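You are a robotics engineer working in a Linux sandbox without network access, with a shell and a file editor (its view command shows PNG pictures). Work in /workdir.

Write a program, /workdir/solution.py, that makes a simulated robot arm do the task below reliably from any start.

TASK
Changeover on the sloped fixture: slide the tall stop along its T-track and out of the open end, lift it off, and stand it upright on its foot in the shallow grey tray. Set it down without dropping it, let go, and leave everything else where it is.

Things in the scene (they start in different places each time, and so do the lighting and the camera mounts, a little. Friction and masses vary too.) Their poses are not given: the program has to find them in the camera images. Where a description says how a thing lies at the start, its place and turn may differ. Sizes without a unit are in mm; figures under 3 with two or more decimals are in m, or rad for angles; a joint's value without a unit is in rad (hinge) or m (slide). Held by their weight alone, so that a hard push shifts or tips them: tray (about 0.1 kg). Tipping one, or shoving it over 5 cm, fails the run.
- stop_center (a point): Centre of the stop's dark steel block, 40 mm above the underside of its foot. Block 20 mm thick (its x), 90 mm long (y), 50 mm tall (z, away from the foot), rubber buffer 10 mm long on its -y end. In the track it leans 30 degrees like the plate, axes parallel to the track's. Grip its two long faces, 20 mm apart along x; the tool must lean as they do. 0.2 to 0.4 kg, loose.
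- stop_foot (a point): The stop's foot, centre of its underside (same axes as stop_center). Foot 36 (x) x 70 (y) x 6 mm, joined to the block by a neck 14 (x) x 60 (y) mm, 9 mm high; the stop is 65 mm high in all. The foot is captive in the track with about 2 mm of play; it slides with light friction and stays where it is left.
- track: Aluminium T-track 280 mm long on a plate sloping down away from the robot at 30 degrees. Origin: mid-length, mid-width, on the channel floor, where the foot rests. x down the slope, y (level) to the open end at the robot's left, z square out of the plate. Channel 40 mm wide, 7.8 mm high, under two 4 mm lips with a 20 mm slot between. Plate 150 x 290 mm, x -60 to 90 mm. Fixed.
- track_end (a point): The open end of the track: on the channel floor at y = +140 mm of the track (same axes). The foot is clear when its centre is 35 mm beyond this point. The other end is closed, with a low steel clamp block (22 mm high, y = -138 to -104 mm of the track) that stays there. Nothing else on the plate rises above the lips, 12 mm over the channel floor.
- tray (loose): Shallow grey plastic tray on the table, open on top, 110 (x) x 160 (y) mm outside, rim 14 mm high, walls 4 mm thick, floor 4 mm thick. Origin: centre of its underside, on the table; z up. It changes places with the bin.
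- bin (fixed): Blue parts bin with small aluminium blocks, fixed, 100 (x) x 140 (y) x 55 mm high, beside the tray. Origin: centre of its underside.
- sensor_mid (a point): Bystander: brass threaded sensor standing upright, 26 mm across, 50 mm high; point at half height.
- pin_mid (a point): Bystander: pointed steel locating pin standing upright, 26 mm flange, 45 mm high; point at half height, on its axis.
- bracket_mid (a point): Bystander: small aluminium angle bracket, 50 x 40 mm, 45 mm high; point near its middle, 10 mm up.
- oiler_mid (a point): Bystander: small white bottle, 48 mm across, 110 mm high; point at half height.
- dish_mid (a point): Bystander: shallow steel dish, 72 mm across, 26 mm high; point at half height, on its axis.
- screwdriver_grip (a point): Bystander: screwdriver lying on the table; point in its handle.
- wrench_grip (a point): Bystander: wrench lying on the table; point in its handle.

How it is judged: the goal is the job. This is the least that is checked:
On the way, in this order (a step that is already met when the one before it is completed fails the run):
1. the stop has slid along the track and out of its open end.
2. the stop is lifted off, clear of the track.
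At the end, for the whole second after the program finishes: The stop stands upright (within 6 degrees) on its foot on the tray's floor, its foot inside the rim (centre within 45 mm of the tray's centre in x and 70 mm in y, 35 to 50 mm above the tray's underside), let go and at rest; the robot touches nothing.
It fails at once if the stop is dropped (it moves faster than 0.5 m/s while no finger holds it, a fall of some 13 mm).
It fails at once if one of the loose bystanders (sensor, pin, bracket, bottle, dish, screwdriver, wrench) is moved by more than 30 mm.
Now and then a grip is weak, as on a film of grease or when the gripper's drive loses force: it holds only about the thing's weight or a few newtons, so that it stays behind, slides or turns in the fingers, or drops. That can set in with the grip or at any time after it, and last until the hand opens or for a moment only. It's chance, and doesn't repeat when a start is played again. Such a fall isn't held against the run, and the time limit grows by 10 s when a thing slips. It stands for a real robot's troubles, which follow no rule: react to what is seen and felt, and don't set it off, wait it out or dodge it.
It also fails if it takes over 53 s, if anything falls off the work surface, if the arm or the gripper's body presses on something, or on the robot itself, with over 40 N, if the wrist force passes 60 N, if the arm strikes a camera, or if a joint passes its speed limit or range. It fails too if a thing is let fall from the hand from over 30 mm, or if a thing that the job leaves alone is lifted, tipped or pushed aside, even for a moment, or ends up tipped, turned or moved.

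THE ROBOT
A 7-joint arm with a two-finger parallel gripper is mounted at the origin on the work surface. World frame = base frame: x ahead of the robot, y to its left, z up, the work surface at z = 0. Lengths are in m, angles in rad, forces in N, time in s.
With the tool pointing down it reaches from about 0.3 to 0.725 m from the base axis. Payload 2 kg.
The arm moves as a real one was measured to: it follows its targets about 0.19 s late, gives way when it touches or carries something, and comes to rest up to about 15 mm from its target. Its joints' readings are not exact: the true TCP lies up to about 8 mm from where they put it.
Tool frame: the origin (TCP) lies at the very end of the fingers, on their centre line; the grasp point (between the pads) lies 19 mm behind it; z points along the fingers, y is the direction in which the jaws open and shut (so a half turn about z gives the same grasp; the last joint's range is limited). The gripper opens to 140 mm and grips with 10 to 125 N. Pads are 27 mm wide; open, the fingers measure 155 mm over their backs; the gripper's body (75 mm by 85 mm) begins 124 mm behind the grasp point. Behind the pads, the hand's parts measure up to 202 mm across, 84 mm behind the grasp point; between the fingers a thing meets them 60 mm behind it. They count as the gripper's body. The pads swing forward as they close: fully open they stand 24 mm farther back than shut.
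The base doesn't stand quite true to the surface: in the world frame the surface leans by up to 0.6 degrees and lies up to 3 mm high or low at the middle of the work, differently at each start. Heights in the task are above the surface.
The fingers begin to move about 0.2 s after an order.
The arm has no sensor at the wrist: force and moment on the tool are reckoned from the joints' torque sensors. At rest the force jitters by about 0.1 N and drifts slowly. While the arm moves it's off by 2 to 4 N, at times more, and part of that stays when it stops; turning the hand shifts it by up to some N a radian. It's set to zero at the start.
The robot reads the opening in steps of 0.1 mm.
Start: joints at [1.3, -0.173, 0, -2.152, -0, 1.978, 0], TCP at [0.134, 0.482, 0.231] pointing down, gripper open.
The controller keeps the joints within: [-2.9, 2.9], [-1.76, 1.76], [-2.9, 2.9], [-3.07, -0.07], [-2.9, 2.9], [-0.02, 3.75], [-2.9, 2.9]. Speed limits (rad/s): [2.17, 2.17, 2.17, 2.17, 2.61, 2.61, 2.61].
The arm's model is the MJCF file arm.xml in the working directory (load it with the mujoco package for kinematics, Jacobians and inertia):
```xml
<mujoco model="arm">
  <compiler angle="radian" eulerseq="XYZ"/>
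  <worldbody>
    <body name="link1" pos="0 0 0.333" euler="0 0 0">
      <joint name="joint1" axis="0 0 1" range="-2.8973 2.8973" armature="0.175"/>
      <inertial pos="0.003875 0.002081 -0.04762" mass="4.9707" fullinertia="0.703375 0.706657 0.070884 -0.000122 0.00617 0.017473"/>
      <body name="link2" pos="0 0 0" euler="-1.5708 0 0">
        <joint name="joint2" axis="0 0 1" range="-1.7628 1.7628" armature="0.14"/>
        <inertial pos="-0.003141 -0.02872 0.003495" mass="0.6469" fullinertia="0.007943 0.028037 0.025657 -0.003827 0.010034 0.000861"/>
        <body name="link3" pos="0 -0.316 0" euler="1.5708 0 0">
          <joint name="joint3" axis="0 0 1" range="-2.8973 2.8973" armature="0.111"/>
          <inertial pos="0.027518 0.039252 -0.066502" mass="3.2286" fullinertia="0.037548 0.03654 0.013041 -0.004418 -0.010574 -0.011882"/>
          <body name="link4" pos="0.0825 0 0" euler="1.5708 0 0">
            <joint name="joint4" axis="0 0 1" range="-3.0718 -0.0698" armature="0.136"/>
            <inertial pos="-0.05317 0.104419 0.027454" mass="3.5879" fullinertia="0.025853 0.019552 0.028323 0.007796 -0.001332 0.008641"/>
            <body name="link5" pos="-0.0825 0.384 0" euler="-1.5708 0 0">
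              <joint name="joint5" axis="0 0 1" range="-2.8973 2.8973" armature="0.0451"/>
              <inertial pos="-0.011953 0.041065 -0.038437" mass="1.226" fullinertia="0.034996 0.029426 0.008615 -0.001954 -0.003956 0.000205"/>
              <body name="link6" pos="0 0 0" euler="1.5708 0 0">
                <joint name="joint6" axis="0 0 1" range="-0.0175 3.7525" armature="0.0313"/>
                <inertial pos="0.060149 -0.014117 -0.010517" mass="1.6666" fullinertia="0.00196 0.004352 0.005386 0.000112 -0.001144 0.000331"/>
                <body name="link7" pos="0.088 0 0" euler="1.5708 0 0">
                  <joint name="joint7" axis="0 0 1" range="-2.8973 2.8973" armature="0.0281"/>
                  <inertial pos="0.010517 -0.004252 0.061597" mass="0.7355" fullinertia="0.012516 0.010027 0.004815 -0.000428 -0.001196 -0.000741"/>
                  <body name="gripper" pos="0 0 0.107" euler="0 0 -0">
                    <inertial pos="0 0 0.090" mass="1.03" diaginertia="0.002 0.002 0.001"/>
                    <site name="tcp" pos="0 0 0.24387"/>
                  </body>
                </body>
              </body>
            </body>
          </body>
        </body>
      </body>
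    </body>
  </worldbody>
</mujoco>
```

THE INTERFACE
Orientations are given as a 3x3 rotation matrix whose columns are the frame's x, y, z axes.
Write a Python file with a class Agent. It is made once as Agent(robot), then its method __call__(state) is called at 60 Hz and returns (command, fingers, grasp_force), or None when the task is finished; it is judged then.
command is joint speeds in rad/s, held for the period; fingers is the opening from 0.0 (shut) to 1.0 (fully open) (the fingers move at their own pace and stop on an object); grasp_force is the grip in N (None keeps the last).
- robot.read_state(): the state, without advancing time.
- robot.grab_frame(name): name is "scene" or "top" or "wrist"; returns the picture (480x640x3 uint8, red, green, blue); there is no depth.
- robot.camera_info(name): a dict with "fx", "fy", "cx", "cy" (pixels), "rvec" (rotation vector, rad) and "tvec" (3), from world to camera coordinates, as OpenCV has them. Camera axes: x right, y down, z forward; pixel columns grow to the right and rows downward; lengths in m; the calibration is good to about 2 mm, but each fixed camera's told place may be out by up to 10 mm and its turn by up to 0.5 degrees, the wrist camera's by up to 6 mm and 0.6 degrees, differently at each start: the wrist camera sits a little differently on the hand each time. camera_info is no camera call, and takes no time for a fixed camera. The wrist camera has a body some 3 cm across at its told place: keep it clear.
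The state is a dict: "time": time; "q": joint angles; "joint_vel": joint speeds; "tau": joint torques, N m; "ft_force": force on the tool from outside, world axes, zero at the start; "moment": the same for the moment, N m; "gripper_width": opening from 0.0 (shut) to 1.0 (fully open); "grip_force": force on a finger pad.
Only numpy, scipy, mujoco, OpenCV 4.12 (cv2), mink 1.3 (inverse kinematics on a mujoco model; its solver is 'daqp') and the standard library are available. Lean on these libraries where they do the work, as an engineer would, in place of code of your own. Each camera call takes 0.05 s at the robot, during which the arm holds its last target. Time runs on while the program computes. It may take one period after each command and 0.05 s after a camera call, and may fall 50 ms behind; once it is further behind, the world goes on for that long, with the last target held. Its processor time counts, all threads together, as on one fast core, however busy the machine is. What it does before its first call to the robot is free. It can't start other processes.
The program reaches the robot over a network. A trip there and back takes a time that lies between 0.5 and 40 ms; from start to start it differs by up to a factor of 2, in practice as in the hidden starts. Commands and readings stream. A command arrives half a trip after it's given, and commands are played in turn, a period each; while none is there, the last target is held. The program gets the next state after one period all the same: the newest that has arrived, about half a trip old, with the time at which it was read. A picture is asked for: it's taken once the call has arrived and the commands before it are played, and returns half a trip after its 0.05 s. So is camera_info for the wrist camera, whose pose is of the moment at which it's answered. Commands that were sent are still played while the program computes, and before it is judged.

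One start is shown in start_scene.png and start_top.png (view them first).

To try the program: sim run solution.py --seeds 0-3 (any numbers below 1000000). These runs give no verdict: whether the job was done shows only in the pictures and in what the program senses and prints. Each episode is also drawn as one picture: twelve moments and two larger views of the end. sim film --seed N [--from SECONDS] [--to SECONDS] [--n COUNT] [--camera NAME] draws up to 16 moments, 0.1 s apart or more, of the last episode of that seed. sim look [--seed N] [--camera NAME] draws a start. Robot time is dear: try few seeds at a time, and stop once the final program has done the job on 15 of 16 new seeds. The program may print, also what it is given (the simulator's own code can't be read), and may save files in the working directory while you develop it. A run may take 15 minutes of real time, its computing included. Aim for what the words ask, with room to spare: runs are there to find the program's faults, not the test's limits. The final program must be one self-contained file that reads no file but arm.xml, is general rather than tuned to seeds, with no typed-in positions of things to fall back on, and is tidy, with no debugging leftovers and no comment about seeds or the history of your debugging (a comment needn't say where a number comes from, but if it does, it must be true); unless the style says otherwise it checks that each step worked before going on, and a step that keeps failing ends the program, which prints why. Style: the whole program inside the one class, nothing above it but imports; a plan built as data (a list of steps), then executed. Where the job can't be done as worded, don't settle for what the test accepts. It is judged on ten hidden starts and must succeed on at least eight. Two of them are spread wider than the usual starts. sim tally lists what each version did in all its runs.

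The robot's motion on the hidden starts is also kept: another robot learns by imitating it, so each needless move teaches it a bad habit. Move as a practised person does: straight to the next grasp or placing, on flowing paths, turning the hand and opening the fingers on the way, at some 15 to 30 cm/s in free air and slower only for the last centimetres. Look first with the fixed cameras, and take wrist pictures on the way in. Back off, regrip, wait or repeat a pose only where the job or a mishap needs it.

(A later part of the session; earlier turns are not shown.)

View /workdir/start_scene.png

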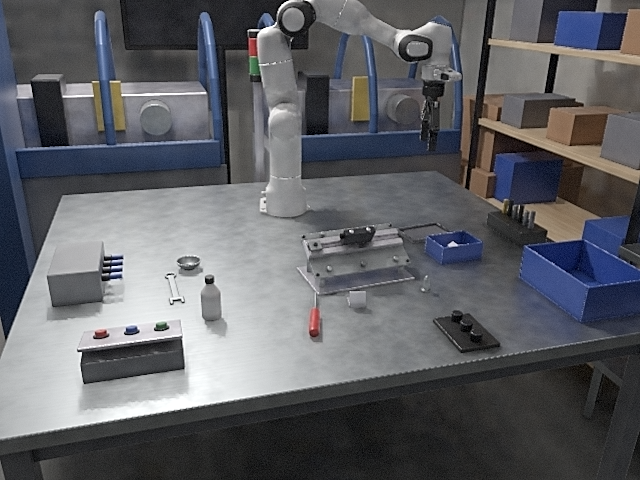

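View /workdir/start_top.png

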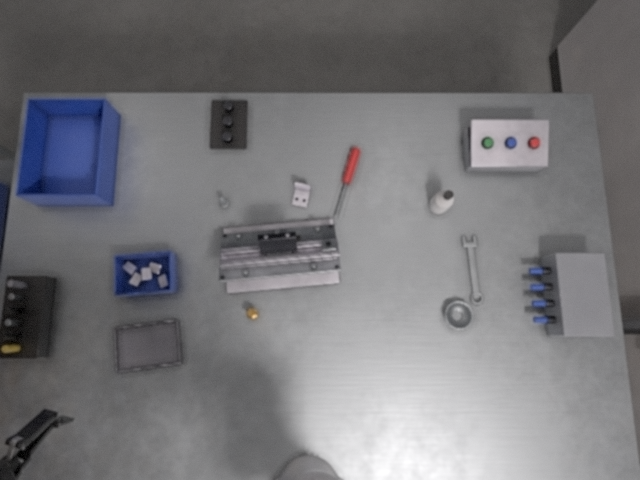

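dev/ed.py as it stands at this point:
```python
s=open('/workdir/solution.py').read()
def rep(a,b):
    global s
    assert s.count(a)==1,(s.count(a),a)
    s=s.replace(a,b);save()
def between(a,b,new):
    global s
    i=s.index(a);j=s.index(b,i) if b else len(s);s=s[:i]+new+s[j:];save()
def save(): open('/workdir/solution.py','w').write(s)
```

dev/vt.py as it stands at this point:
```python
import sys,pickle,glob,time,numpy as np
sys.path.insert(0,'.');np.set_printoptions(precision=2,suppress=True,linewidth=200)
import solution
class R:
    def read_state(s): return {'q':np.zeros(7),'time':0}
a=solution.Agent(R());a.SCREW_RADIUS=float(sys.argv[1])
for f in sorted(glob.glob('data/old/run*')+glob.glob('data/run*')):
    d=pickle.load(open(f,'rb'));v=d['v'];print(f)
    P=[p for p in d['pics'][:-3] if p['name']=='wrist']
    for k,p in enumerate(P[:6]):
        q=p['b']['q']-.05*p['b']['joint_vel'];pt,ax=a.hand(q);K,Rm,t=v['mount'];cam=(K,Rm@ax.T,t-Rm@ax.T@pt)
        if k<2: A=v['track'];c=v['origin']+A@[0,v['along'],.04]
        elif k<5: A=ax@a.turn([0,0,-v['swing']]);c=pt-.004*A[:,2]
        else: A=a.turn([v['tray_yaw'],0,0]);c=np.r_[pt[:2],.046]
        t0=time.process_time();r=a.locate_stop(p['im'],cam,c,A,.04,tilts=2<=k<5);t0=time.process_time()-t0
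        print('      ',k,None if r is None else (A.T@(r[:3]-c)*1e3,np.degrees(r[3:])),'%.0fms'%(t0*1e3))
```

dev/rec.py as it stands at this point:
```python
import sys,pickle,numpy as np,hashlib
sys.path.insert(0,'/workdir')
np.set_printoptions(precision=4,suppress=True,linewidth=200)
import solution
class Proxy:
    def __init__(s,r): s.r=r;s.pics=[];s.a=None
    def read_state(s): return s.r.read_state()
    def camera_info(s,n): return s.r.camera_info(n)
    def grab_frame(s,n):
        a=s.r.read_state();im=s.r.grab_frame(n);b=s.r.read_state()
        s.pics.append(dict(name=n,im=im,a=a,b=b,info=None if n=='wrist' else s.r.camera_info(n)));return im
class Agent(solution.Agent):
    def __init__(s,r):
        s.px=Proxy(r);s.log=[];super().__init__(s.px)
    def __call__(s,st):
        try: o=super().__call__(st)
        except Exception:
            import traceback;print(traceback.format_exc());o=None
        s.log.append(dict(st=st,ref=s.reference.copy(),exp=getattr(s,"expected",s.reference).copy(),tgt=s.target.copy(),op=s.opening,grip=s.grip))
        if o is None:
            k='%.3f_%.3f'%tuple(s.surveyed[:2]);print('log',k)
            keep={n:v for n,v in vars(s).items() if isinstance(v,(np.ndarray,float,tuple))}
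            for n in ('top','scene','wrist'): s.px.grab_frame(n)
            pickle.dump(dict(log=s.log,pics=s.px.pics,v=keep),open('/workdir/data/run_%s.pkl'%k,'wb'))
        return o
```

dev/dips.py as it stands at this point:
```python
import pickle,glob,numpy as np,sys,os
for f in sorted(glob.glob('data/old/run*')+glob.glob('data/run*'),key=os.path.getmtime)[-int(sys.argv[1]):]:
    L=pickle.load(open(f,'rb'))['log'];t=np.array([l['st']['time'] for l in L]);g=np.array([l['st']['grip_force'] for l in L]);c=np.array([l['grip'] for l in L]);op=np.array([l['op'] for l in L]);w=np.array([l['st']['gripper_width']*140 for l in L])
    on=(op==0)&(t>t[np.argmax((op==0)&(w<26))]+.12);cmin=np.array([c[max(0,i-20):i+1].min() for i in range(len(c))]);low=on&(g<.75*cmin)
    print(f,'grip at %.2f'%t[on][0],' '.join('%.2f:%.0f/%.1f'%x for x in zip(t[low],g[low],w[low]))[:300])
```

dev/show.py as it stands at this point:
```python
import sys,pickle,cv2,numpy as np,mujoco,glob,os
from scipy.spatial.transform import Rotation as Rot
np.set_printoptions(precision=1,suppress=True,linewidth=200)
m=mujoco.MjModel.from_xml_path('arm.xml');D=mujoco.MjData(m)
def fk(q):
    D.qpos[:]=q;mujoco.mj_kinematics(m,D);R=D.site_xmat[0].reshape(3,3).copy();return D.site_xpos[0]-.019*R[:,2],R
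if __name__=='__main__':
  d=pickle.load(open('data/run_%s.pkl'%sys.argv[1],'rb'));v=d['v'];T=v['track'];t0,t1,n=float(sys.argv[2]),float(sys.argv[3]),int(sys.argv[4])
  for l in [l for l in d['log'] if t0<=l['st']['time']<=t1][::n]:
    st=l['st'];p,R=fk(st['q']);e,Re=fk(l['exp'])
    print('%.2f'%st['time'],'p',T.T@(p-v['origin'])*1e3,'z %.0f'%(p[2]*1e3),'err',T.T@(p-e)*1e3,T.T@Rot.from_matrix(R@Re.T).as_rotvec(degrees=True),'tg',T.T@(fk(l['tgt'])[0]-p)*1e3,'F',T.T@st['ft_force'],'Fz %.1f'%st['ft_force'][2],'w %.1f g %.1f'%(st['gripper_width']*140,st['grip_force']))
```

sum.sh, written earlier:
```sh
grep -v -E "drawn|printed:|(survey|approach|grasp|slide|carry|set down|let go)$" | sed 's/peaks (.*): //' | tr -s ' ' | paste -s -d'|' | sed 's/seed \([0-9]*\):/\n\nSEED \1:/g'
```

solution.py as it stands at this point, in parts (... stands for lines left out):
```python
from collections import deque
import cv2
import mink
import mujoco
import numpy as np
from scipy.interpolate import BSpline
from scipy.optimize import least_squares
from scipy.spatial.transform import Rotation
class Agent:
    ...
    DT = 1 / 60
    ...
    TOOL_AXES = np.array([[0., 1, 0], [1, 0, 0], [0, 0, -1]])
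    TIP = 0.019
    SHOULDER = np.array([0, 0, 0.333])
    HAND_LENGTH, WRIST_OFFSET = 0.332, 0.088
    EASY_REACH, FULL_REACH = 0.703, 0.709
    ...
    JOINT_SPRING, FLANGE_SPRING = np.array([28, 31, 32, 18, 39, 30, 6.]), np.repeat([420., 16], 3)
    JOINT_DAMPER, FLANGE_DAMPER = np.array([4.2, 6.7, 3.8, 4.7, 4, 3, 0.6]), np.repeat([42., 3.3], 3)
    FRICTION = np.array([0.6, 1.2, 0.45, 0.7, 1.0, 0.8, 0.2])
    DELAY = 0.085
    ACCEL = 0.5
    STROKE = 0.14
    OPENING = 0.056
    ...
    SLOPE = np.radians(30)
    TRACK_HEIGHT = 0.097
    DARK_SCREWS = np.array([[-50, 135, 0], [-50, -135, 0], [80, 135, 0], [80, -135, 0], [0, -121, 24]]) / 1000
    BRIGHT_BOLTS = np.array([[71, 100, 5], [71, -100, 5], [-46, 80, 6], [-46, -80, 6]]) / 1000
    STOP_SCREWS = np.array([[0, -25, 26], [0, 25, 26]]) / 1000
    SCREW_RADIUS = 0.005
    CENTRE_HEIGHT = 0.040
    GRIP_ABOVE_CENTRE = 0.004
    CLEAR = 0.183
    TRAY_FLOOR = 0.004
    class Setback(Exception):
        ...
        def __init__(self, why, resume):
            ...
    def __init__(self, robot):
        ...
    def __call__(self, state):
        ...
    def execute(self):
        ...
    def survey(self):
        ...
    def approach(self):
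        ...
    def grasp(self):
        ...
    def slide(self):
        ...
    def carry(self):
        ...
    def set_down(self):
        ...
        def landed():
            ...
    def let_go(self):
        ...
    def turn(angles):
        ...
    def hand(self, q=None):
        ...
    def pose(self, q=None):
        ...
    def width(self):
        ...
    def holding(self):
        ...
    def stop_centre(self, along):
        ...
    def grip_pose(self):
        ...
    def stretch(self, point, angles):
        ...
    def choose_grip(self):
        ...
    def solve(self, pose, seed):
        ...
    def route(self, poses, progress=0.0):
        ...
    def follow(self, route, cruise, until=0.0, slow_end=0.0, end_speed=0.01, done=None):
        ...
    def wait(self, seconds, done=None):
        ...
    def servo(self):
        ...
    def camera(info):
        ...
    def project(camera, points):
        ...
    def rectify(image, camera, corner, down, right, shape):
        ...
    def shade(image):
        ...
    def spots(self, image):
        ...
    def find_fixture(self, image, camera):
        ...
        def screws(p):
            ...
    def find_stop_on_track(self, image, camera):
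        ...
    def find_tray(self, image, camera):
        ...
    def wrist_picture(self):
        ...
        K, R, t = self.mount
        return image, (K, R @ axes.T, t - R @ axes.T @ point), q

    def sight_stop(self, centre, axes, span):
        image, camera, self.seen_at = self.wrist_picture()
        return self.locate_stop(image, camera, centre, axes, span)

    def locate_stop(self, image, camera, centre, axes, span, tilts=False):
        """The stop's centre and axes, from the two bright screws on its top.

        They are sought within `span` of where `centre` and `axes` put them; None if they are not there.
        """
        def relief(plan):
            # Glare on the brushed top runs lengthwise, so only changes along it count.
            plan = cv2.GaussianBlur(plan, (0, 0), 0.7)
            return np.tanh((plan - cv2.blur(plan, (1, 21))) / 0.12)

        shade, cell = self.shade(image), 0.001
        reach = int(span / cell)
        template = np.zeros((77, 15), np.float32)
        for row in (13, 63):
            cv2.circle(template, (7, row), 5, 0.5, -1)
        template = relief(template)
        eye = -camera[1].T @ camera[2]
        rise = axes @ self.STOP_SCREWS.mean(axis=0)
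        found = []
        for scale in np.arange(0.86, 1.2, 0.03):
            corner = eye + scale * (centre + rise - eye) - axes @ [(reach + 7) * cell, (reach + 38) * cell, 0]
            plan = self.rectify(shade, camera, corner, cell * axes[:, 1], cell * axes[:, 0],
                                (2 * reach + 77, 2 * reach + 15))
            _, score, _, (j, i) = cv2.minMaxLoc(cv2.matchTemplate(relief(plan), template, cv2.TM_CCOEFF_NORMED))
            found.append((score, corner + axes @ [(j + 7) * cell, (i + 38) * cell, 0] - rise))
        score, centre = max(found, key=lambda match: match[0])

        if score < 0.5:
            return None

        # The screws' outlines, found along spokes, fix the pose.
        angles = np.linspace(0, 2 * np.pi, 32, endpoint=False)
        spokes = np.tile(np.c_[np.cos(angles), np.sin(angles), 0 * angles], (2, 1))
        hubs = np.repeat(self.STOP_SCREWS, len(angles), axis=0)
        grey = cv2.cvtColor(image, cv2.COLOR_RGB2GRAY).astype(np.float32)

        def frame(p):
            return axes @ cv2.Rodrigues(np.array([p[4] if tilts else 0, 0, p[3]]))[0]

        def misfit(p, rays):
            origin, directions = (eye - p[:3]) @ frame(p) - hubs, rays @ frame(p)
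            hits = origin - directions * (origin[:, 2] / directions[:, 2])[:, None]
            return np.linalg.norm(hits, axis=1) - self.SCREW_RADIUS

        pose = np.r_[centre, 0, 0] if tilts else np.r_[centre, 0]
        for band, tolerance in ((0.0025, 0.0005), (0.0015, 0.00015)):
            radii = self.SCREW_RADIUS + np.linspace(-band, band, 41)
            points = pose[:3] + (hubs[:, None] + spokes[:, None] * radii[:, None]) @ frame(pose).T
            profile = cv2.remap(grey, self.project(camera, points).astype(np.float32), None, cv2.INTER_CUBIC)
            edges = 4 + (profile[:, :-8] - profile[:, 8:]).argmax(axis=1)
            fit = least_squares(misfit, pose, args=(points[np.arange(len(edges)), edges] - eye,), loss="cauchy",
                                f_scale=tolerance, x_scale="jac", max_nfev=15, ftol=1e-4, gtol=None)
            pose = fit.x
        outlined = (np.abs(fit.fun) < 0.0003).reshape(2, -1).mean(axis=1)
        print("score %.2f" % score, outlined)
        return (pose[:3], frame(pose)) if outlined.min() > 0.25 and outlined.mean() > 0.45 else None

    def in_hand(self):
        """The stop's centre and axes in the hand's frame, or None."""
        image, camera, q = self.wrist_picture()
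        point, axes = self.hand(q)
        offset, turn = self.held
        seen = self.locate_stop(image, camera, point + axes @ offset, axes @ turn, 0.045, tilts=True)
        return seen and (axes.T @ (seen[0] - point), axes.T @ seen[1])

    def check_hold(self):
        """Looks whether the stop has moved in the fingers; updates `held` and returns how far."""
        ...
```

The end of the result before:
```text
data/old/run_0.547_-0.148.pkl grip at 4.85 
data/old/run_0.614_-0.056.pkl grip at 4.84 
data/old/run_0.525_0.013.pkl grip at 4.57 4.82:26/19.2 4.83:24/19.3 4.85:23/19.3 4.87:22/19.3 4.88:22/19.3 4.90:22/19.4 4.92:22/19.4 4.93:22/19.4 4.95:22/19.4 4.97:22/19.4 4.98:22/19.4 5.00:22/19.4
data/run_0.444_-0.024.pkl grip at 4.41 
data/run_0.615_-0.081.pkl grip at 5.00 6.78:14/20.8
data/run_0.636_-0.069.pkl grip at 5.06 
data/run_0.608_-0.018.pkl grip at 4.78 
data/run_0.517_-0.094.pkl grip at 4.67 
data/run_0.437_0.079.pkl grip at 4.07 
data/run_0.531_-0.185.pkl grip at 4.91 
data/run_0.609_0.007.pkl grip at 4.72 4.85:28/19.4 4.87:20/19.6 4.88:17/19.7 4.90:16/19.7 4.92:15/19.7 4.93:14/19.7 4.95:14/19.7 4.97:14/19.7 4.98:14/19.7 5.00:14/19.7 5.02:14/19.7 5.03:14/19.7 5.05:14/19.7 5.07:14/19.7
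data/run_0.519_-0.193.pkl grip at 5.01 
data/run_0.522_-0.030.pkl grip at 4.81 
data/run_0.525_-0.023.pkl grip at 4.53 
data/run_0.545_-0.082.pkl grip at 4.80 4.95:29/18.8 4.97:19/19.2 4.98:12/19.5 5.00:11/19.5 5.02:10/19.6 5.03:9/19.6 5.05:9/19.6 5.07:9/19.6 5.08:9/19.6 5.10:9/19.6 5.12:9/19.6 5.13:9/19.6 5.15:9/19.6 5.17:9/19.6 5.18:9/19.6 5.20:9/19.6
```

```bash
cd /workdir; python - <<'E'
import sys;sys.path.insert(0,'dev')
from ed import *
between("        def misfit(p, rays):","    def in_hand",'''        def misfit(p, rays):
            origin, directions = (eye - p[:3]) @ frame(p) - hubs, rays @ frame(p)
            hits = origin - directions * (origin[:, 2] / directions[:, 2])[:, None]
            radius = np.linalg.norm(hits, axis=1).reshape(2, 2, -1)
            # In the hand the picture is sharp but a finger hides part of a screw. Elsewhere motion blur
            # stretches the screws, which comparing opposite spokes cancels.
            return (radius - self.SCREW_RADIUS if gripped else (radius[:, 0] - radius[:, 1]) / 2).ravel()

        pose = np.r_[centre, 0, 0] if gripped else np.r_[centre, 0]
        for band, tolerance in ((0.0025, 0.0005), (0.0015, 0.00015)) if gripped else ((0.003, 0.0005),) * 2:
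            radii = self.SCREW_RADIUS + np.linspace(-band, band, 41)
            points = pose[:3] + (hubs[:, None] + spokes[:, None] * radii[:, None]) @ frame(pose).T
            profile = cv2.remap(grey, self.project(camera, points).astype(np.float32), None, cv2.INTER_CUBIC)
            fall = np.maximum(profile[:, :-8] - profile[:, 8:], 0) ** (8 if gripped else 2) + 1e-6
            outline = (points[:, 4:-4] * fall[..., None]).sum(axis=1) / fall.sum(axis=1, dtype=float)[:, None]
            fit = least_squares(misfit, pose, args=(outline - eye,), loss="cauchy", f_scale=tolerance,
                                x_scale="jac", max_nfev=15, ftol=1e-4, gtol=None)
            pose = fit.x
        outlined = (np.abs(fit.fun) < 0.0004).reshape(2, -1).mean(axis=1)
        print("score %.2f" % score, outlined)
        return (pose[:3], frame(pose)) if outlined.min() > 0.25 and outlined.mean() > 0.5 else None

''')
rep("span, tilts=False)","span, gripped=False)");rep("p[4] if tilts","p[4] if gripped");rep("0.045, tilts=True","0.045, gripped=True")
E
cat > dev/vt.py <<'E'
import sys,pickle,glob,time,numpy as np,io,contextlib
sys.path.insert(0,'.');np.set_printoptions(precision=1,suppress=True,linewidth=200)
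import solution
class R:
    def read_state(s): return {'q':np.zeros(7),'time':0}
a=solution.Agent(R())
for f in sorted(glob.glob('data/run*')):
    d=pickle.load(open(f,'rb'));v=d['v'];print(f[9:-4],end=' ')
    P=[p for p in d['pics'][:-3] if p['name']=='wrist']
    for k,p in enumerate(P[:3]):
        q=p['b']['q']-.05*p['b']['joint_vel'];pt,ax=a.hand(q);K,Rm,t=v['mount'];cam=(K,Rm@ax.T,t-Rm@ax.T@pt)
        A=v['track'];c=v['origin']+A@[0,v['along'],.04]
        o=io.StringIO()
        with contextlib.redirect_stdout(o): r=a.locate_stop(p['im'],cam,c,A,.04,gripped=k==2)
        print(o.getvalue()[6:-1],None if r is None else A.T@(r[0]-c)*1e3,end=' | ')
    print()
E
python dev/vt.py;  sim run dev/rec.py --seeds 18-25 | grep -v score | bash dev/sum.sh; python dev/dips.py 8
```

```text
0.437_0.079 0.94 [1. 1.] [-0.3  0.3  1. ] | 0.93 [1. 1.] [ 0.1  0.1 -1.3] | 0.88 [1.  0.8] [-1.6  3.1 -4.2] | 
0.444_-0.024 0.92 [1. 1.] [-0.4 -0.3  1. ] | 0.92 [1. 1.] [ 0.1 -0.  -0.1] | 0.70 [1.  0.9] [-2.   7.7 -9.6] | 
0.517_-0.094 0.90 [1. 1.] [ 0.2 -1.4  0.8] | 0.93 [1. 1.] [-0.   0.1 -0.7] | 0.83 [1. 1.] [-5.2  2.1 -1.3] | 
0.519_-0.193 0.92 [1. 1.] [-0.8 -0.5  2. ] | 0.94 [1. 1.] [-0.  -0.1  0.4] | 0.92 [1. 1.] [-4.2  4.9 -6.4] | 
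0.522_-0.030 0.90 [1. 1.] [-0.7 -0.5  1.2] | 0.94 [1. 1.] [ 0.   0.  -0.3] | 0.83 [1. 1.] [-3.1  3.4 -4. ] | 
0.525_-0.023 0.92 [1. 1.] [-2.1 -0.7  1. ] | 0.90 [1. 1.] [ 0.   0.1 -0.5] | 0.75 [1.  0.8] [-2.9 -0.7  1. ] | 
0.531_-0.185 0.79 [0.9 0.9] [ 0.5 -0.3 -3.1] | 0.86 [1. 1.] [ 1.5  1.2 -7. ] | 0.69 [1. 1.] [ -3.1   7.2 -10.3] | 
0.545_-0.082 0.74 [1.  0.9] [-0.1  3.6 -7.3] | 0.83 [1.  0.9] [  2.6   1.7 -11.8] | 0.79 [1.  0.8] [  3.8   8.7 -19.1] | 
0.608_-0.018 0.85 [1. 1.] [-0.8 -1.9  0.1] | 0.87 [1. 1.] [-0.1 -0.3  0.5] | 0.88 [1.  0.9] [-4.3  1.7 -1.2] | 
0.609_0.007 0.54 [1. 1.] [  9.4   3.6 -16.7] | 0.87 [1. 1.] [ 0.   0.1 -0.2] | 0.77 [1.  0.5] [-4.8 -2.5  0.6] | 
0.615_-0.081 0.81 [1. 1.] [-1.6 -1.3 -0.3] | 0.91 [1. 1.] [-0.1 -0.1  0.5] | 0.87 [1.  0.8] [-6.7 -1.2  2.5] | 
0.636_-0.069 0.74 [0.8 1. ] [ 1.4 -0.7 -1.6] | 0.93 [1. 1.] [ 0. -0.  0.] | 0.91 [0.8 0.7] [-8.6 -4.8  2.6] | 


SEED 18: ran (11.83 s, 0.07 s of it while the program computed)| {'wrist_N': 5.43, 'joint_speed': 0.38}| [ 0.4774 -0.0894 0.097 ] -0.16835010087354987 0.003000000000000002 [0.4156 0.3334] 0.05235987755982989| shift [ 0.0046 -0.0137 0.0047]| shift [ 0.0008 0.0008 -0.0016]| width 0.018746000000000002 41.0531884431839 [30. 0.] [-0. 0.002 -0.009]| moved 0.0 [-0.1511 -1.1143 1.3307] [-1.2064 -0.0013 -0.0632]| moved 0.0 [-0.0265 0.016 -0.3482] [-0.1842 0.0024 0.0845]| moved 0.1 [-0.1437 -0.7706 0.7484] [-0.7126 0.0027 0.0916]| touch -0.0017179988505123117 -3.102894305347335 [-0.0225 -3.0218 2.3134]| end [0.4238 0.3194 0.0537] [0.4246 0.3212 0.0531]| The stop stands in the tray.| log 0.477_-0.089|

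SEED 19: ran (11.98 s, 0.09 s of it while the program computed)| {'wrist_N': 6.52, 'joint_speed': 0.44}| [ 0.505 -0.0264 0.097 ] -0.17005404907261612 0.014999999999999986 [0.3158 0.367 ] -0.05235987755982989| shift [ 0.0058 -0.0193 0.0072]| shift [ 0.0021 -0.0001 -0.0104]| width 0.018952 39.682297110557556 [30. 0.] [ 0.0042 0.0062 -0.008 ]| moved 0.0 [ 0.1388 0.6135 -0.8785] [0.6067 0.0028 0.0018]| moved 0.0 [ 0.0848 0.3767 -0.4278] [0.4331 0.0025 0.02 ]| moved 0.1 [-0.1029 -0.9384 1.0128] [-0.9078 -0.0016 0.0965]| touch -0.0005371064154479771 -4.27951660656941 [-1.1451 0.5422 0.8951]| end [0.3264 0.3511 0.0494] [0.3203 0.3487 0.0467]| The stop stands in the tray.| log 0.505_-0.026|

SEED 20: ran (12.37 s, 0.1 s of it while the program computed)| {'wrist_N': 44.79, 'joint_speed': 0.42}| [ 0.5223 -0.1945 0.097 ] 0.012371861991949598 -0.029000000000000012 [0.5225 0.2875] 0.0| shift [ 0.0044 -0.018 0.0038]| shift [ 0.0009 0.0003 -0.0003]| width 0.018848999999999998 39.73194658756256 [30. 0.] [ 0.0006 -0.0002 -0.0085]| moved 0.0 [-0.0025 0.012 0.0344] [0.0624 0.001 0.0401]| moved 0.0 [-0.0343 -0.343 0.5328] [-0.3129 -0.0007 -0.0307]| moved 1.9 [-0.087 0.3639 0.7156] [4.6989 0.0057 0.2927]| touch -0.0015353081730905688 -3.395713235413388 [-1.5002 -0.3353 3.9287]| end [0.5346 0.268 0.0491] [0.533 0.2681 0.0524]| The stop stands in the tray.| log 0.522_-0.194|

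SEED 21: ran (6.92 s, 0.09 s of it while the program computed)| {'wrist_N': 2.47, 'joint_speed': 0.41}| [ 0.6573 -0.0109 0.097 ] -0.16336174852633717 0.04299999999999998 [0.6374 0.2574] 0.05235987755982989| shift [-0.0533 0.004 0.0289]| shift [ 0.0158 0.0237 -0.0022]| width 0.0 0.0 [26. 35.] None| 5.3 s, grasp: the fingers did not close on the stop| Giving up: 'grasp' did not work.| log 0.657_-0.011|

SEED 22: ran (6.76 s, 0.12 s of it while the program computed)| {'wrist_N': 5.58, 'joint_speed': 0.4}| [ 0.6152 -0.0099 0.097 ] 0.05814035397481916 0.04299999999999998 [0.4389 0.3291] -0.15707963267948966| shift [ 0.0134 -0.0013 -0.0013]| shift [ 0.0003 0.0009 -0.0016]| width 0.022969 17.770570426946506 [23. 11.] [ 0.0025 0.0078 -0.0208]| moved 6.9 [ -2.1423 -15.6591 6.3192] [-6.462 0.0254 0.1472]| Giving up: 'slide' did not work.| log 0.615_-0.010|

SEED 23: ran (11.5 s, 0.09 s of it while the program computed)| {'wrist_N': 6.24, 'joint_speed': 0.55}| [0.5058 0.0464 0.097 ] -0.16103219529265161 0.028999999999999998 [0.3451 0.3529] -0.05235987755982989| shift [0.0058 0.0031 0.0059]| shift [ 0.0013 -0.0008 -0.0015]| width 0.018746000000000002 40.68725287914276 [30. 0.] [ 0.0002 0.0039 -0.0082]| moved 0.0 [-0.0931 -0.9647 1.128 ] [-1.0673 -0.0044 -0.2339]| moved 0.0 [-0.1434 -1.1776 1.4238] [-1.2898 -0.0023 -0.1811]| moved 0.1 [ 0.0662 0.1694 -0.6473] [0.145 0.0017 0.0668]| touch -0.00334536067790929 -3.713749524347238 [-0.8667 1.5583 1.3415]| end [0.3573 0.3578 0.0536] [0.3573 0.3567 0.0517]| The stop stands in the tray.| log 0.506_0.046|

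SEED 24: ran (11.86 s, 0.08 s of it while the program computed)| {'wrist_N': 9.31, 'joint_speed': 0.56}| [ 0.5439 -0.1357 0.097 ] 0.0067368547959328244 0.001 [0.5425 0.23 ] 0.0| shift [ 0.0195 -0.0275 0.0041]| shift [ 0. 0.0011 -0.0009]| width 0.018848999999999998 42.24924981594086 [30. 0.] [ 0.0052 -0.0018 -0.0059]| moved 0.2 [-0.0358 0.3831 -0.3832] [ 0.8938 -0.0002 0.0856]| moved 0.1 [-0.0732 -0.2457 0.3635] [-0.0779 0.0004 0.0902]| touch 0.001026592790757952 -3.135615446972663 [-0.7866 -1.2606 1.9087]| end [0.5713 0.2015 0.0505] [0.5618 0.2052 0.0496]| The stop stands in the tray.| log 0.544_-0.136|

SEED 25: ran (13.17 s, 0.12 s of it while the program computed)| {'wrist_N': 7.41, 'joint_speed': 0.36}| [ 0.4852 -0.1943 0.097 ] -0.04502826762639826 -0.033000000000000015 [0.5416 0.4213] 0.15707963267948966| shift [ 0.0164 -0.0107 0.0072]| shift [ 0.0013 -0.0006 -0.0031]| width 0.018848999999999998 40.426779985427856 [30. 0.] [ 0.005 0.0029 -0.0076]| moved 0.0 [-0.139 -0.7563 0.8635] [-0.8569 -0.0009 -0.0622]| moved 0.0 [-0.1526 -0.8865 0.973 ] [-1.0876 -0.0016 -0.1012]| moved 0.1 [ 0.5406 3.1106 -4.284 ] [3.255 0.0088 0.5044]| touch -0.0032619116975417667 -3.645885286819174 [-2.9498 -1.0166 4.6202]| end [0.5695 0.4081 0.0479] [0.5599 0.4096 0.0478]| The stop stands in the tray.| log 0.485_-0.194|8 run
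data/run_0.657_-0.011.pkl grip at 4.62 4.62:0/0.1 4.64:0/0.0 4.66:0/0.0 4.67:0/0.0 4.69:0/0.0 4.71:0/0.0 4.72:0/0.0 4.74:0/0.0 4.76:0/0.0 4.78:0/0.0 4.79:0/0.0 4.81:0/0.0 4.83:0/0.0 4.84:0/0.0 4.86:0/0.0 4.88:0/0.0 4.89:0/0.0 4.91:0/0.0 4.92:0/0.0 4.94:0/0.0 4.96:0/0.0 4.97:0/0.0 4.99:0/0.0 5.01:0/0.0 5.03:0/0.0 5.04:0/0.0 5.06:0/0.0 5.0
data/run_0.522_-0.194.pkl grip at 5.01 
data/run_0.477_-0.089.pkl grip at 4.55 
data/run_0.505_-0.026.pkl grip at 4.51 
data/run_0.506_0.046.pkl grip at 4.22 
data/run_0.544_-0.136.pkl grip at 4.84 
data/run_0.485_-0.194.pkl grip at 5.19 
data/run_0.615_-0.010.pkl grip at 4.48 4.82:15/21.3 4.83:15/21.3 4.85:15/21.3 4.87:15/21.3 4.88:15/21.4 4.90:15/21.4 4.92:15/21.4 4.93:15/21.4 4.95:15/21.4 4.97:15/21.4 4.98:15/21.4 5.00:15/21.4 5.02:15/21.4 5.03:15/21.4 5.05:14/21.4 5.07:14/21.4 5.08:13/21.4 5.10:12/21.4 5.12:11/21.4 5.13:10/21.4 5.15:7/21.4 5.17:4/20.4 5.25:0/0.5
```

```bash
cd /workdir; python dev/show.py 0.522_-0.194 6.3 9.8 5; echo; python dev/show.py 0.615_-0.010 3.6 5.3 5; python - <<'E'
import pickle,cv2,numpy as np
rows=[]
for k in ('0.657_-0.011','0.615_-0.010'):
    d=pickle.load(open('data/run_%s.pkl'%k,'rb'));rows.append(np.hstack([p['im'] for p in d['pics'] if p['name']=='wrist'][:3]))
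cv2.imwrite('pics/m.png',np.vstack(rows)[...,::-1])
E
```

View /workdir/pics/m.png

```text
6.31 p [ -0.3 125.3  43.1] z 135 err [-1.   5.7 -1.3] [-0.2 -0.4  0.5] tg [-7.2 26.2 -0.7] F [ 0.1 -0.   1.2] Fz 1.0 w 18.8 g 39.5
6.39 p [ -0.5 135.   43.1] z 135 err [-1.2  7.1 -1.3] [-0.3 -0.4  0.5] tg [-7.1 27.7 -0.6] F [0.7 0.  1. ] Fz 0.5 w 18.8 g 39.5
6.47 p [ -0.7 143.2  43. ] z 135 err [-1.5  2.9 -1.4] [-0.3 -0.3  0.5] tg [-7.  31.1 -0.5] F [ 0.8 -0.6  1.1] Fz 0.5 w 18.8 g 39.5
6.56 p [ -1.  152.   42.9] z 135 err [-1.7 -0.9 -1.5] [-0.2 -0.3  0.4] tg [-6.9 33.7 -0.4] F [ 0.6 -1.6  1.1] Fz 0.6 w 18.8 g 39.5
6.64 p [ -1.1 162.   42.8] z 135 err [-1.7 -3.3 -1.5] [-0.1 -0.3  0.4] tg [-6.7 31.4 -0.3] F [ 1.  -2.3  0.6] Fz -0.0 w 18.8 g 39.5
6.79 p [ -1.3 181.3  42.6] z 135 err [-1.6 -1.  -1.5] [-0.2 -0.2  0.4] tg [-5.7 13.7  0.1] F [1.1 0.5 0.5] Fz -0.1 w 18.8 g 39.5
6.88 p [ -1.2 188.9  42.6] z 135 err [-1.4  4.3 -1.5] [-0.3 -0.2  0.4] tg [-6.   4.2  6.7] F [ 1.   0.9 -0.9] Fz -1.3 w 18.1 g 64.1
6.96 p [ -1.1 192.3  42.5] z 135 err [-1.1  3.7 -1.9] [-0.4 -0.1  0.5] tg [-7.6  0.3 17.6] F [ 1.   0.8 -1.3] Fz -1.6 w 18.1 g 64.1
7.04 p [ -1.1 192.4  42.9] z 135 err [-1.   2.1 -4. ] [-0.4  0.   0.4] tg [-9.7  0.8 29.4] F [ 0.9 -0.2 -2.9] Fz -2.9 w 18.1 g 64.0
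7.12 p [ -0.8 191.8  44.6] z 136 err [-0.6  0.5 -7.7] [-0.4  0.3  0.4] tg [-11.6   3.3  42.6] F [  2.3   0.6 -13. ] Fz -12.4 w 18.1 g 63.0
7.21 p [ -0.7 191.7  44.9] z 137 err [ -0.4  -0.6 -16. ] [-0.3  1.   0.4] tg [-12.6   7.5  60.8] F [  2.1  -0.6 -18.6] Fz -17.1 w 18.1 g 62.4
7.29 p [ -0.8 191.6  45.5] z 137 err [  0.1  -2.4 -27.3] [-0.2  2.2  0.4] tg [-9.9 14.4 77.3] F [  3.3  -2.6 -29.5] Fz -27.1 w 18.1 g 61.2
7.38 p [ -1.1 191.6  46.7] z 138 err [  0.5  -5.7 -40.5] [-0.2  3.7  0.3] tg [-13.9  23.8  86.3] F [  2.3  -6.5 -38.3] Fz -34.3 w 18.1 g 59.9
7.46 p [ -1.2 191.2  47.7] z 139 err [  1.2 -11.3 -53.5] [-0.1  5.3  0. ] tg [-17.7  40.   98.5] F [  2.7  -8.8 -43.9] Fz -39.3 w 18.1 g 59.1
7.54 p [ -1.5 192.4  50.1] z 141 err [  1.3 -18.4 -63. ] [ 0.   6.4 -0.3] tg [-19.2  60.5 106.4] F [  2.   -8.  -43.4] Fz -38.6 w 18.0 g 59.2
7.62 p [  4.8 202.1  69.9] z 155 err [  7.2 -21.5 -51.8] [ 0.2  5.  -0.5] tg [-25.3  73.6  94.9] F [ 4.6 -3.9 -8.1] Fz -9.3 w 18.1 g 63.4
7.71 p [ 10.7 223.8 113.1] z 190 err [ 12.3 -17.1 -13.5] [ 0.1  0.9 -0.4] tg [-31.7  74.2  54. ] F [ 3.3 -1.6 -1.3] Fz -2.8 w 18.1 g 63.5
7.79 p [  5.  253.5 153.2] z 228 err [ 5.7 -6.8 25.1] [ 0.2 -2.6 -0.1] tg [-26.7  65.8   8.6] F [0.5 1.  3.4] Fz 2.7 w 18.1 g 63.6
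7.88 p [ -6.2 284.7 177.1] z 254 err [-6.1  4.2 49.7] [ 0.2 -4.5  0.3] tg [-15.5  54.3 -25. ] F [-1.   1.1  3.4] Fz 3.5 w 18.1 g 63.6
7.96 p [-15.4 312.8 182.7] z 263 err [-15.5  11.8  57.6] [ 0.3 -5.   0.6] tg [ -5.5  44.6 -43.5] F [-2.   0.7  1.3] Fz 2.1 w 18.1 g 63.6
8.04 p [-18.9 335.9 174.2] z 258 err [-18.7  14.5  52.8] [ 0.3 -4.6  0.7] tg [ -0.7  38.9 -49.1] F [-1.3  1.5 -0.3] Fz 0.4 w 18.1 g 63.6
8.12 p [-17.4 354.7 157.5] z 242 err [-16.4  13.1  40.8] [ 0.2 -3.6  0.6] tg [ -1.4  37.2 -45.9] F [-0.   1.5 -0.9] Fz -0.8 w 18.1 g 63.6
8.21 p [-13.4 370.8 137.5] z 223 err [-11.1   9.3  26.7] [ 0.2 -2.5  0.5] tg [ -5.4  38.2 -38.6] F [ 0.3  0.6 -2.1] Fz -2.0 w 18.1 g 63.5
8.29 p [ -9.4 386.1 118.1] z 204 err [-5.5  4.9 14. ] [ 0.1 -1.5  0.3] tg [-10.2  40.1 -31.2] F [-0.1  0.  -3.6] Fz -3.1 w 18.1 g 63.5
8.38 p [ -6.9 401.7 101.2] z 188 err [-1.1  1.4  5. ] [ 0.  -0.8  0.1] tg [-13.9  41.4 -26.3] F [ 0.8 -1.4 -3.5] Fz -3.4 w 18.1 g 63.5
8.46 p [ -6.1 418.3  87.1] z 176 err [ 1.7 -0.6  0. ] [-0.  -0.3 -0. ] tg [-14.9  40.5 -25.9] F [ 1.2 -0.8 -3.1] Fz -3.3 w 18.1 g 63.5
8.54 p [ -6.8 435.7  75. ] z 166 err [ 2.7 -1.  -1.4] [-0.1 -0.1 -0.1] tg [-10.6  36.  -30.1] F [ 1.6  0.1 -2.7] Fz -3.1 w 18.1 g 63.5
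8.69 p [ -9.1 465.2  52.8] z 148 err [ 0.7  7.8 -5.7] [ 0.1 -0.5  0. ] tg [  4.4  15.6 -27.1] F [-0.   0.7 -2.9] Fz -2.5 w 18.1 g 63.5
8.78 p [-10.4 475.7  39.8] z 137 err [-2.1  9.9 -8.2] [-0.  -0.3  0. ] tg [ 15.2   7.3 -27.4] F [-0.3  1.2 -3.1] Fz -2.6 w 18.1 g 63.5
8.86 p [ -8.7 481.1  28.7] z 126 err [-4.7  6.7 -2.6] [-0.  -0.2 -0. ] tg [ 20.3   2.4 -26.6] F [-1.3  0.7 -2.4] Fz -1.4 w 18.1 g 63.5
8.94 p [ -3.2 482.8  17.4] z 114 err [-5.   3.8  1.7] [ 0.  -0.2 -0.1] tg [ 19.8   0.9 -23.8] F [-1.1  0.1 -2.7] Fz -1.8 w 18.1 g 63.5
9.03 p [  4.1 481.6   5.9] z 100 err [-3.5  0.7  3.2] [ 0.  -0.1 -0.2] tg [ 15.9   1.9 -18.2] F [ 0.1 -1.1 -2.5] Fz -2.2 w 18.1 g 63.5
9.11 p [ 11.2 479.7  -5. ] z 87 err [-1.2 -2.   2.4] [ 0.1 -0.  -0.4] tg [10.4  4.2 -9.9] F [ 0.9 -0.4 -2.7] Fz -2.8 w 18.1 g 63.5
9.19 p [ 16.8 478.5 -13.9] z 77 err [ 1.  -3.4  0.3] [ 0.   0.1 -0.6] tg [ 7.5  6.1 -4.6] F [ 0.4 -0.1 -3.6] Fz -3.4 w 18.1 g 63.5
9.28 p [ 20.3 478.4 -20. ] z 70 err [ 2.2 -3.6 -1.4] [-0.   0.2 -0.6] tg [ 5.9  6.9 -1.4] F [ 0.1  0.9 -3.1] Fz -2.8 w 18.1 g 63.5
9.36 p [ 22.7 478.5 -23.7] z 65 err [ 2.6 -3.5 -1.6] [-0.   0.3 -0.6] tg [ 5.1  7.5 -0.4] F [-0.   0.4 -2.2] Fz -1.9 w 18.1 g 63.5
9.44 p [ 24.5 478.7 -25.8] z 63 err [ 2.5 -3.4 -0.7] [-0.   0.3 -0.6] tg [ 4.8  7.8 -0.9] F [ 0.2  0.1 -1.8] Fz -1.6 w 18.1 g 63.5
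9.53 p [ 26.  479.  -27.4] z 61 err [ 2.2 -3.1  0.7] [-0.   0.2 -0.6] tg [ 4.7  8.  -2.3] F [-0.1  0.3 -1.5] Fz -1.2 w 18.1 g 63.5
9.61 p [ 27.5 479.4 -28.8] z 59 err [ 2.  -2.8  2.1] [ 0.   0.2 -0.6] tg [ 4.6  8.  -3.9] F [ 0.3  0.4 -1.4] Fz -1.4 w 18.1 g 63.5
9.69 p [ 29.1 479.9 -30.4] z 56 err [ 1.9 -2.3  3.4] [ 0.1  0.1 -0.6] tg [ 4.3  7.9 -5.6] F [-6.2  0.9  6.1] Fz 8.4 w 18.1 g 64.8
9.78 p [ 29.4 480.3 -30.1] z 57 err [ 0.5 -1.9  6.6] [ 0.1  0.  -0.5] tg [-6.3  0.8  9.6] F [-3.5 -0.5  2.7] Fz 4.1 w 18.1 g 64.1

3.60 p [-1.1 50.3 91.3] z 167 err [ 0.4  2.6 -0.2] [ 0.   0.1 -0. ] tg [ -4.3  -5.7 -22.9] F [-0.7 -0.   0.5] Fz 0.8 w 56.0 g 0.0
3.68 p [-1.  50.  80.3] z 158 err [-0.8  4.6  0.4] [-0.   0.2  0. ] tg [ -4.5  -5.9 -18.3] F [ 0.  -0.5  1. ] Fz 0.8 w 56.0 g 0.0
3.77 p [-0.8 50.2 72. ] z 150 err [-1.1  6.   0.8] [-0.   0.1  0.1] tg [ -4.3  -6.8 -17. ] F [ 0.3 -0.4  0.8] Fz 0.6 w 56.0 g 0.0
3.85 p [-0.4 50.3 65.9] z 145 err [-0.8  6.8  1.6] [0.  0.  0.1] tg [ -4.7  -7.9 -17.2] F [ 0.3 -0.5  0.7] Fz 0.4 w 56.0 g 0.0
3.93 p [-0.2 50.  60.6] z 140 err [-0.5  6.8  2.6] [ 0.1 -0.2  0.1] tg [ -5.6  -8.4 -13.5] F [ 0.9 -0.8  0.8] Fz 0.3 w 56.0 g 0.0
4.02 p [-0.3 49.3 55.5] z 136 err [-0.4  6.2  2.7] [ 0.1 -0.2  0.1] tg [-4.6 -8.4 -7.4] F [-0.1 -0.6  0.9] Fz 0.9 w 56.0 g 0.0
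4.10 p [ 0.  48.4 51.6] z 132 err [0.  5.4 1.5] [ 0.1 -0.1  0. ] tg [-4.1 -8.2 -3.5] F [0.3 0.  0.9] Fz 0.6 w 56.0 g 0.0
4.18 p [-0.  47.4 49.8] z 131 err [0.  4.4 0.8] [ 0.2 -0.1 -0. ] tg [-3.8 -7.9 -1.7] F [-0.4 -0.   1.2] Fz 1.2 w 56.0 g 0.0
4.27 p [-0.1 46.5 49.6] z 131 err [-0.   3.5  1. ] [ 0.2 -0.1 -0.1] tg [-3.6 -7.6 -1.5] F [-0.3 -0.2  1.7] Fz 1.6 w 46.0 g 0.0
4.35 p [-0.5 45.7 49.5] z 131 err [-0.4  2.7  1. ] [ 0.3 -0.  -0.1] tg [-3.2 -7.3 -1.4] F [-11.   -0.7  10.8] Fz 14.9 w 25.5 g 10.3
4.50 p [-4.6 45.3 50. ] z 133 err [-4.5  2.3  1.6] [ 0.3  0.4 -0.1] tg [ 0.5 -3.7 -2.1] F [-2.8  0.4  2.5] Fz 3.6 w 21.2 g 19.2
4.58 p [-5.2 45.3 49.8] z 133 err [-5.2  1.8  1.4] [ 0.3  0.5 -0.1] tg [ 0.3  3.7 -2.3] F [-0.4 -0.2  3.2] Fz 2.9 w 21.0 g 18.6
4.67 p [-5.3 45.5 49.7] z 133 err [-5.3 -0.5  1.3] [ 0.3  0.5 -0. ] tg [-0.3 14.3 -2.4] F [ 0.3 -1.4  4.2] Fz 3.5 w 21.0 g 18.8
4.75 p [-5.3 46.6 49.5] z 133 err [-5.4 -4.8  1. ] [ 0.2  0.5 -0. ] tg [-0.8 26.7 -2.2] F [-0.1 -2.8  3.7] Fz 3.3 w 21.0 g 19.3
4.83 p [-5.2 50.4 48.7] z 132 err [-5.4 -9.5  0.2] [ 0.1  0.5 -0. ] tg [-0.8 36.1 -1.5] F [-0.6 -3.   2.4] Fz 2.4 w 21.3 g 14.7
4.92 p [-5.  58.2 47.8] z 131 err [ -5.3 -12.6  -0.8] [-0.2  0.5 -0. ] tg [-0.5 42.3 -0.6] F [ 0.  -2.2  2.3] Fz 2.0 w 21.4 g 14.5
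5.00 p [-4.9 69.8 47. ] z 131 err [ -5.2 -12.9  -1.5] [-0.5  0.5 -0. ] tg [ 0.1 45.1  0.2] F [ 0.  -2.8  2.2] Fz 1.9 w 21.4 g 14.5
5.08 p [-4.8 84.1 46.6] z 130 err [ -5.1 -10.9  -1.9] [-0.7  0.5  0. ] tg [ 1.4 45.1  0.7] F [ 0.2 -1.7  1.2] Fz 1.0 w 21.4 g 13.2
5.17 p [ -4.5 100.2  46.5] z 130 err [-4.7 -7.2 -2. ] [-0.8  0.4  0.2] tg [ 3.9 43.2  1.6] F [0.5 0.9 0.3] Fz -0.0 w 20.4 g 4.3
```

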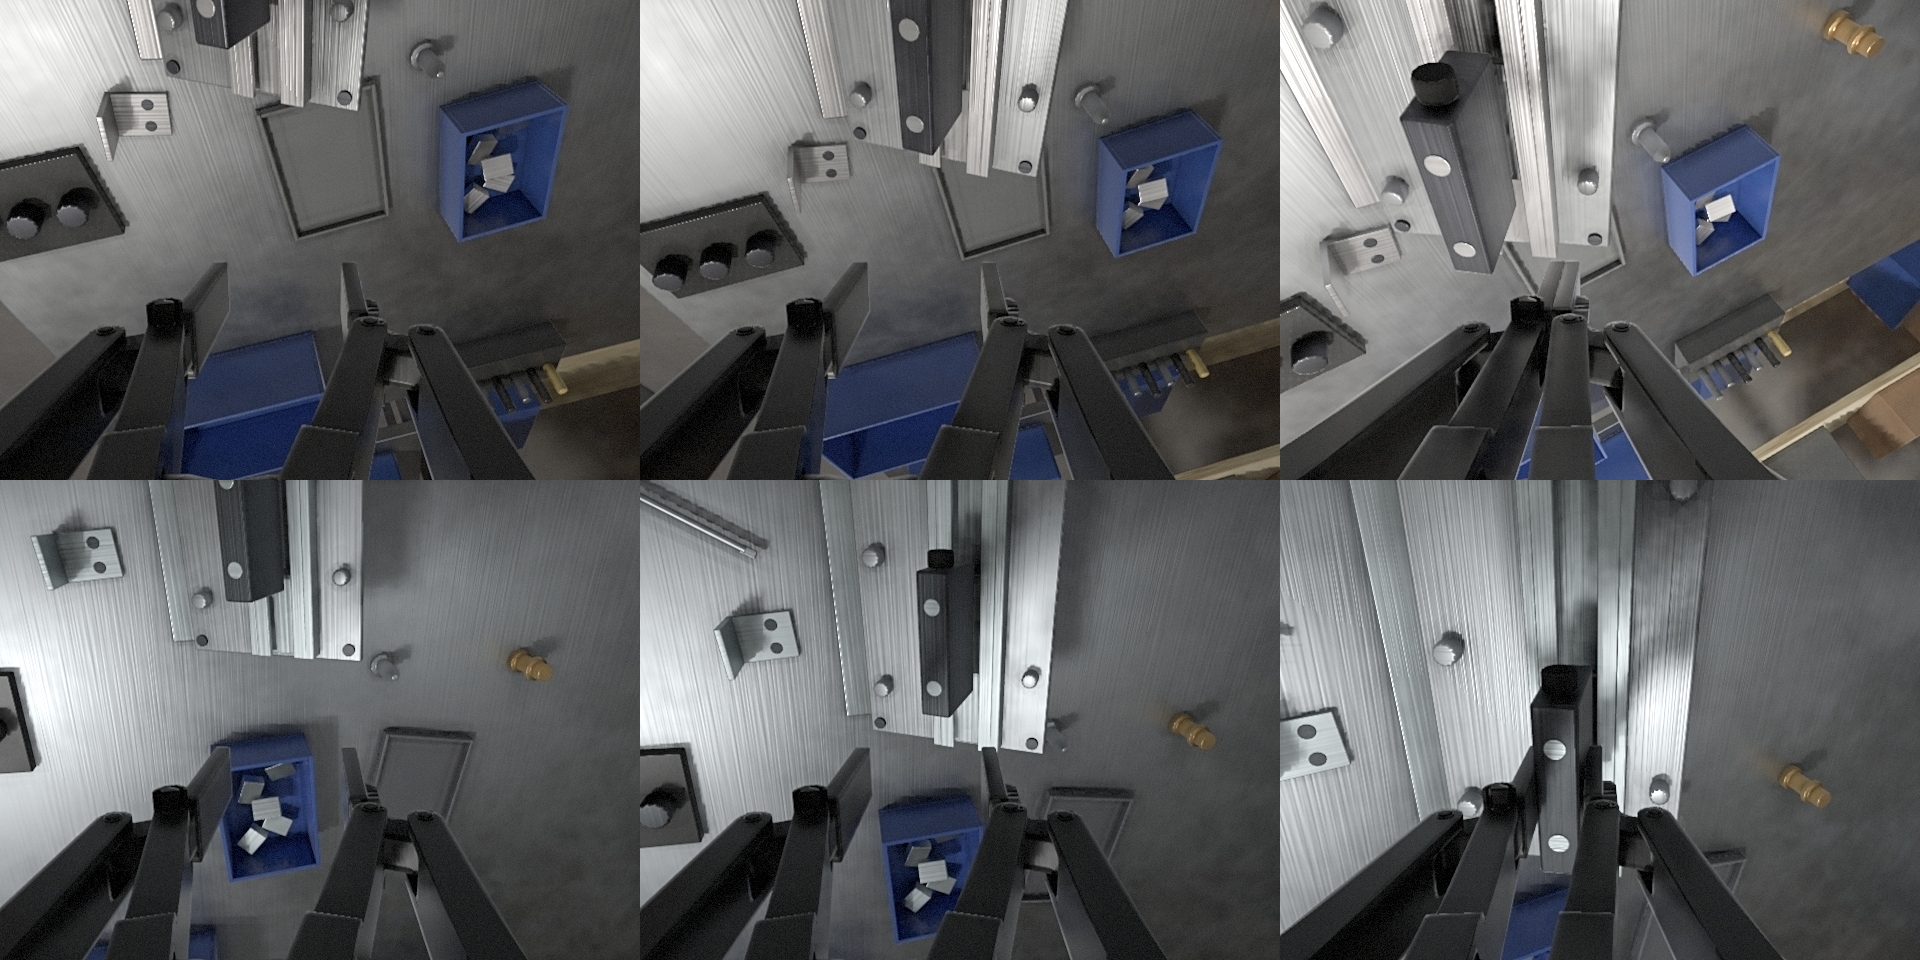

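```bash
cd /workdir; cat > dev/end.py <<'E'
import sys,pickle,glob,time,numpy as np,io,contextlib,cv2
sys.path.insert(0,'.');np.set_printoptions(precision=2,suppress=True,linewidth=200)
import solution
class R:
    def read_state(s): return {'q':np.zeros(7),'time':0}
a=solution.Agent(R());self=a
def ftrack(image,camera,origin,track):
    cell=.002;votes=0
    image=cv2.GaussianBlur(image,(0,0),1)
    for screw in self.DARK_SCREWS:
        corner=origin+track@(screw-[8*cell,24*cell,0])
        dark,_=self.spots(self.rectify(image,camera,corner,cell*track[:,1],cell*track[:,0],(49,17)))
        votes=votes+np.sqrt(np.minimum(dark[5:-5,5:-5].max(axis=1)/.08,1))
    votes=np.convolve(votes,[.25,.5,.25],'same');k=votes.argmax();v2=votes.copy();v2[max(0,k-4):k+5]=0
    return (k-19)*cell,votes.max(),v2.max()
for f in sorted(glob.glob('data/run*')):
    d=pickle.load(open(f,'rb'));v=d['v'];print(f[9:-4],'%.3f'%v['along'],end=' ')
    A=v['track'];top=d['pics'][0];cam=a.camera(top['info']);_,br=a.spots(top['im'])
    b=a.rectify(br,cam,v['surveyed']+A@[0,-.14,.066],.002*A[:,0],.002*A[:,1],(3,141)).max(0);b=np.sqrt(b[:-25]*b[25:]);print('screws %.0f %.3f'%((-.14+.025+b.argmax()*.002-v['along'])*1e3,b.max()),end=' | ')
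    P=[p for p in d['pics'][:-3] if p['name']=='wrist']
    for k,p in enumerate(P[:2]):
        q=p['b']['q']-.05*p['b']['joint_vel'];pt,ax=a.hand(q);K,Rm,t=v['mount'];cam=(K,Rm@ax.T,t-Rm@ax.T@pt)
        o=io.StringIO()
        with contextlib.redirect_stdout(o): r=a.locate_stop(p['im'],cam,v['origin']+A@[0,v['along'],.04],A,.045)
        if r: print(o.getvalue()[6:10],np.array(ftrack(p['im'],cam,r[0]-A@[0,v['along'],.04],A))*[1000,1,1],end=' | ')
    print((v['origin']-v['surveyed'])*1e3)
E
python dev/end.py
```

```text
0.437_0.079 -0.031 screws -2 0.099 | 0.94 [-2.    2.05  1.24] | 0.93 [0.   3.51 1.1 ] | [  8.83 -17.12  -1.33]
0.444_-0.024 -0.011 screws 0 0.081 | 0.92 [-2.    1.78  1.03] | 0.92 [-2.    3.13  0.94] | [ 7.11 -1.35 -6.41]
0.477_-0.089 0.003 screws -2 0.040 | 0.90 [0.   2.06 0.68] | 0.90 [-16.     1.74   1.34] | [  3.97 -13.75  -0.04]
0.485_-0.194 -0.033 screws -2 0.056 | 0.90 [0.   1.7  1.01] | 0.89 [2.   2.6  1.41] | [ 16.81 -12.16  -5.21]
0.505_-0.026 0.015 screws 0 0.079 | 0.76 [-4.    1.71  0.59] | 0.86 [22.    0.98  0.83] | [  1.88 -20.07  -6.74]
0.506_0.046 0.029 screws 0 0.096 | 0.90 [-2.    1.88  0.47] | 0.91 [4.   1.18 1.18] | [8.59 0.97 0.2 ]
0.517_-0.094 0.039 screws 2 0.064 | 0.90 [-2.    1.87  0.61] | 0.93 [8.   1.18 1.05] | [ -2.73 -15.22  -0.4 ]
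0.519_-0.193 0.003 screws -4 0.098 | 0.92 [0.   1.74 0.62] | 0.94 [24.    0.99  0.83] | [  6.72 -17.45  -2.18]
0.522_-0.030 -0.053 screws -2 0.109 | 0.90 [0.   2.49 0.84] | 0.94 [-2.    3.39  1.56] | [14.97  2.52  0.21]
0.522_-0.194 -0.029 screws -18 0.048 | 0.93 [16.    0.7   0.58] | 0.93 [16.    3.11  0.93] | [  6.6  -17.56   0.33]
0.525_-0.023 -0.017 screws 0 0.077 | 0.92 [0.   2.15 1.07] | 0.90 [2.   2.91 0.7 ] | [ 19.53 -20.97   0.25]
0.531_-0.185 0.039 screws -2 0.028 | 0.79 [-2.    1.68  0.44] | 0.86 [-2.    1.26  0.92] | [ 14.51 -10.28  -2.7 ]
0.544_-0.136 0.001 screws -0 0.087 | 0.78 [-2.    2.04  0.72] | 0.91 [22.    1.31  1.13] | [ 18.66 -26.24  -7.07]
0.545_-0.082 -0.039 screws -2 0.047 | 0.74 [-2.    1.75  0.66] | 0.83 [4.   2.98 0.98] | [ 15.13 -23.06   6.54]
0.608_-0.018 0.017 screws 2 0.077 | 0.85 [-2.    2.09  0.82] | 0.87 [-6.    2.04  0.71] | [-2.45 -5.29 -6.46]
0.609_0.007 -0.041 screws -0 0.052 | 0.54 [8.   2.23 1.05] | 0.87 [-4.    2.03  0.96] | [11.98 -4.31 -8.39]
0.615_-0.010 0.043 screws 2 0.074 | 0.81 [-4.    2.01  0.35] | 0.90 [-6.    1.99  0.58] | [10.38  0.15 -9.42]
0.615_-0.081 -0.017 screws 0 0.080 | 0.81 [0.   2.28 1.14] | 0.91 [0.   1.84 0.95] | [  7.96 -13.04  -8.48]
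0.636_-0.069 -0.017 screws -50 0.023 | 0.74 [-2.    1.89  1.17] | 0.93 [-6.    1.76  1.4 ] | [ 13.67  -5.22 -10.73]
0.657_-0.011 0.043 screws 0 0.033 | 0.53 [8.   0.8  0.65] | 0.56 [-8.    0.81  0.74] | [-14.33  30.47  41.9 ]
```

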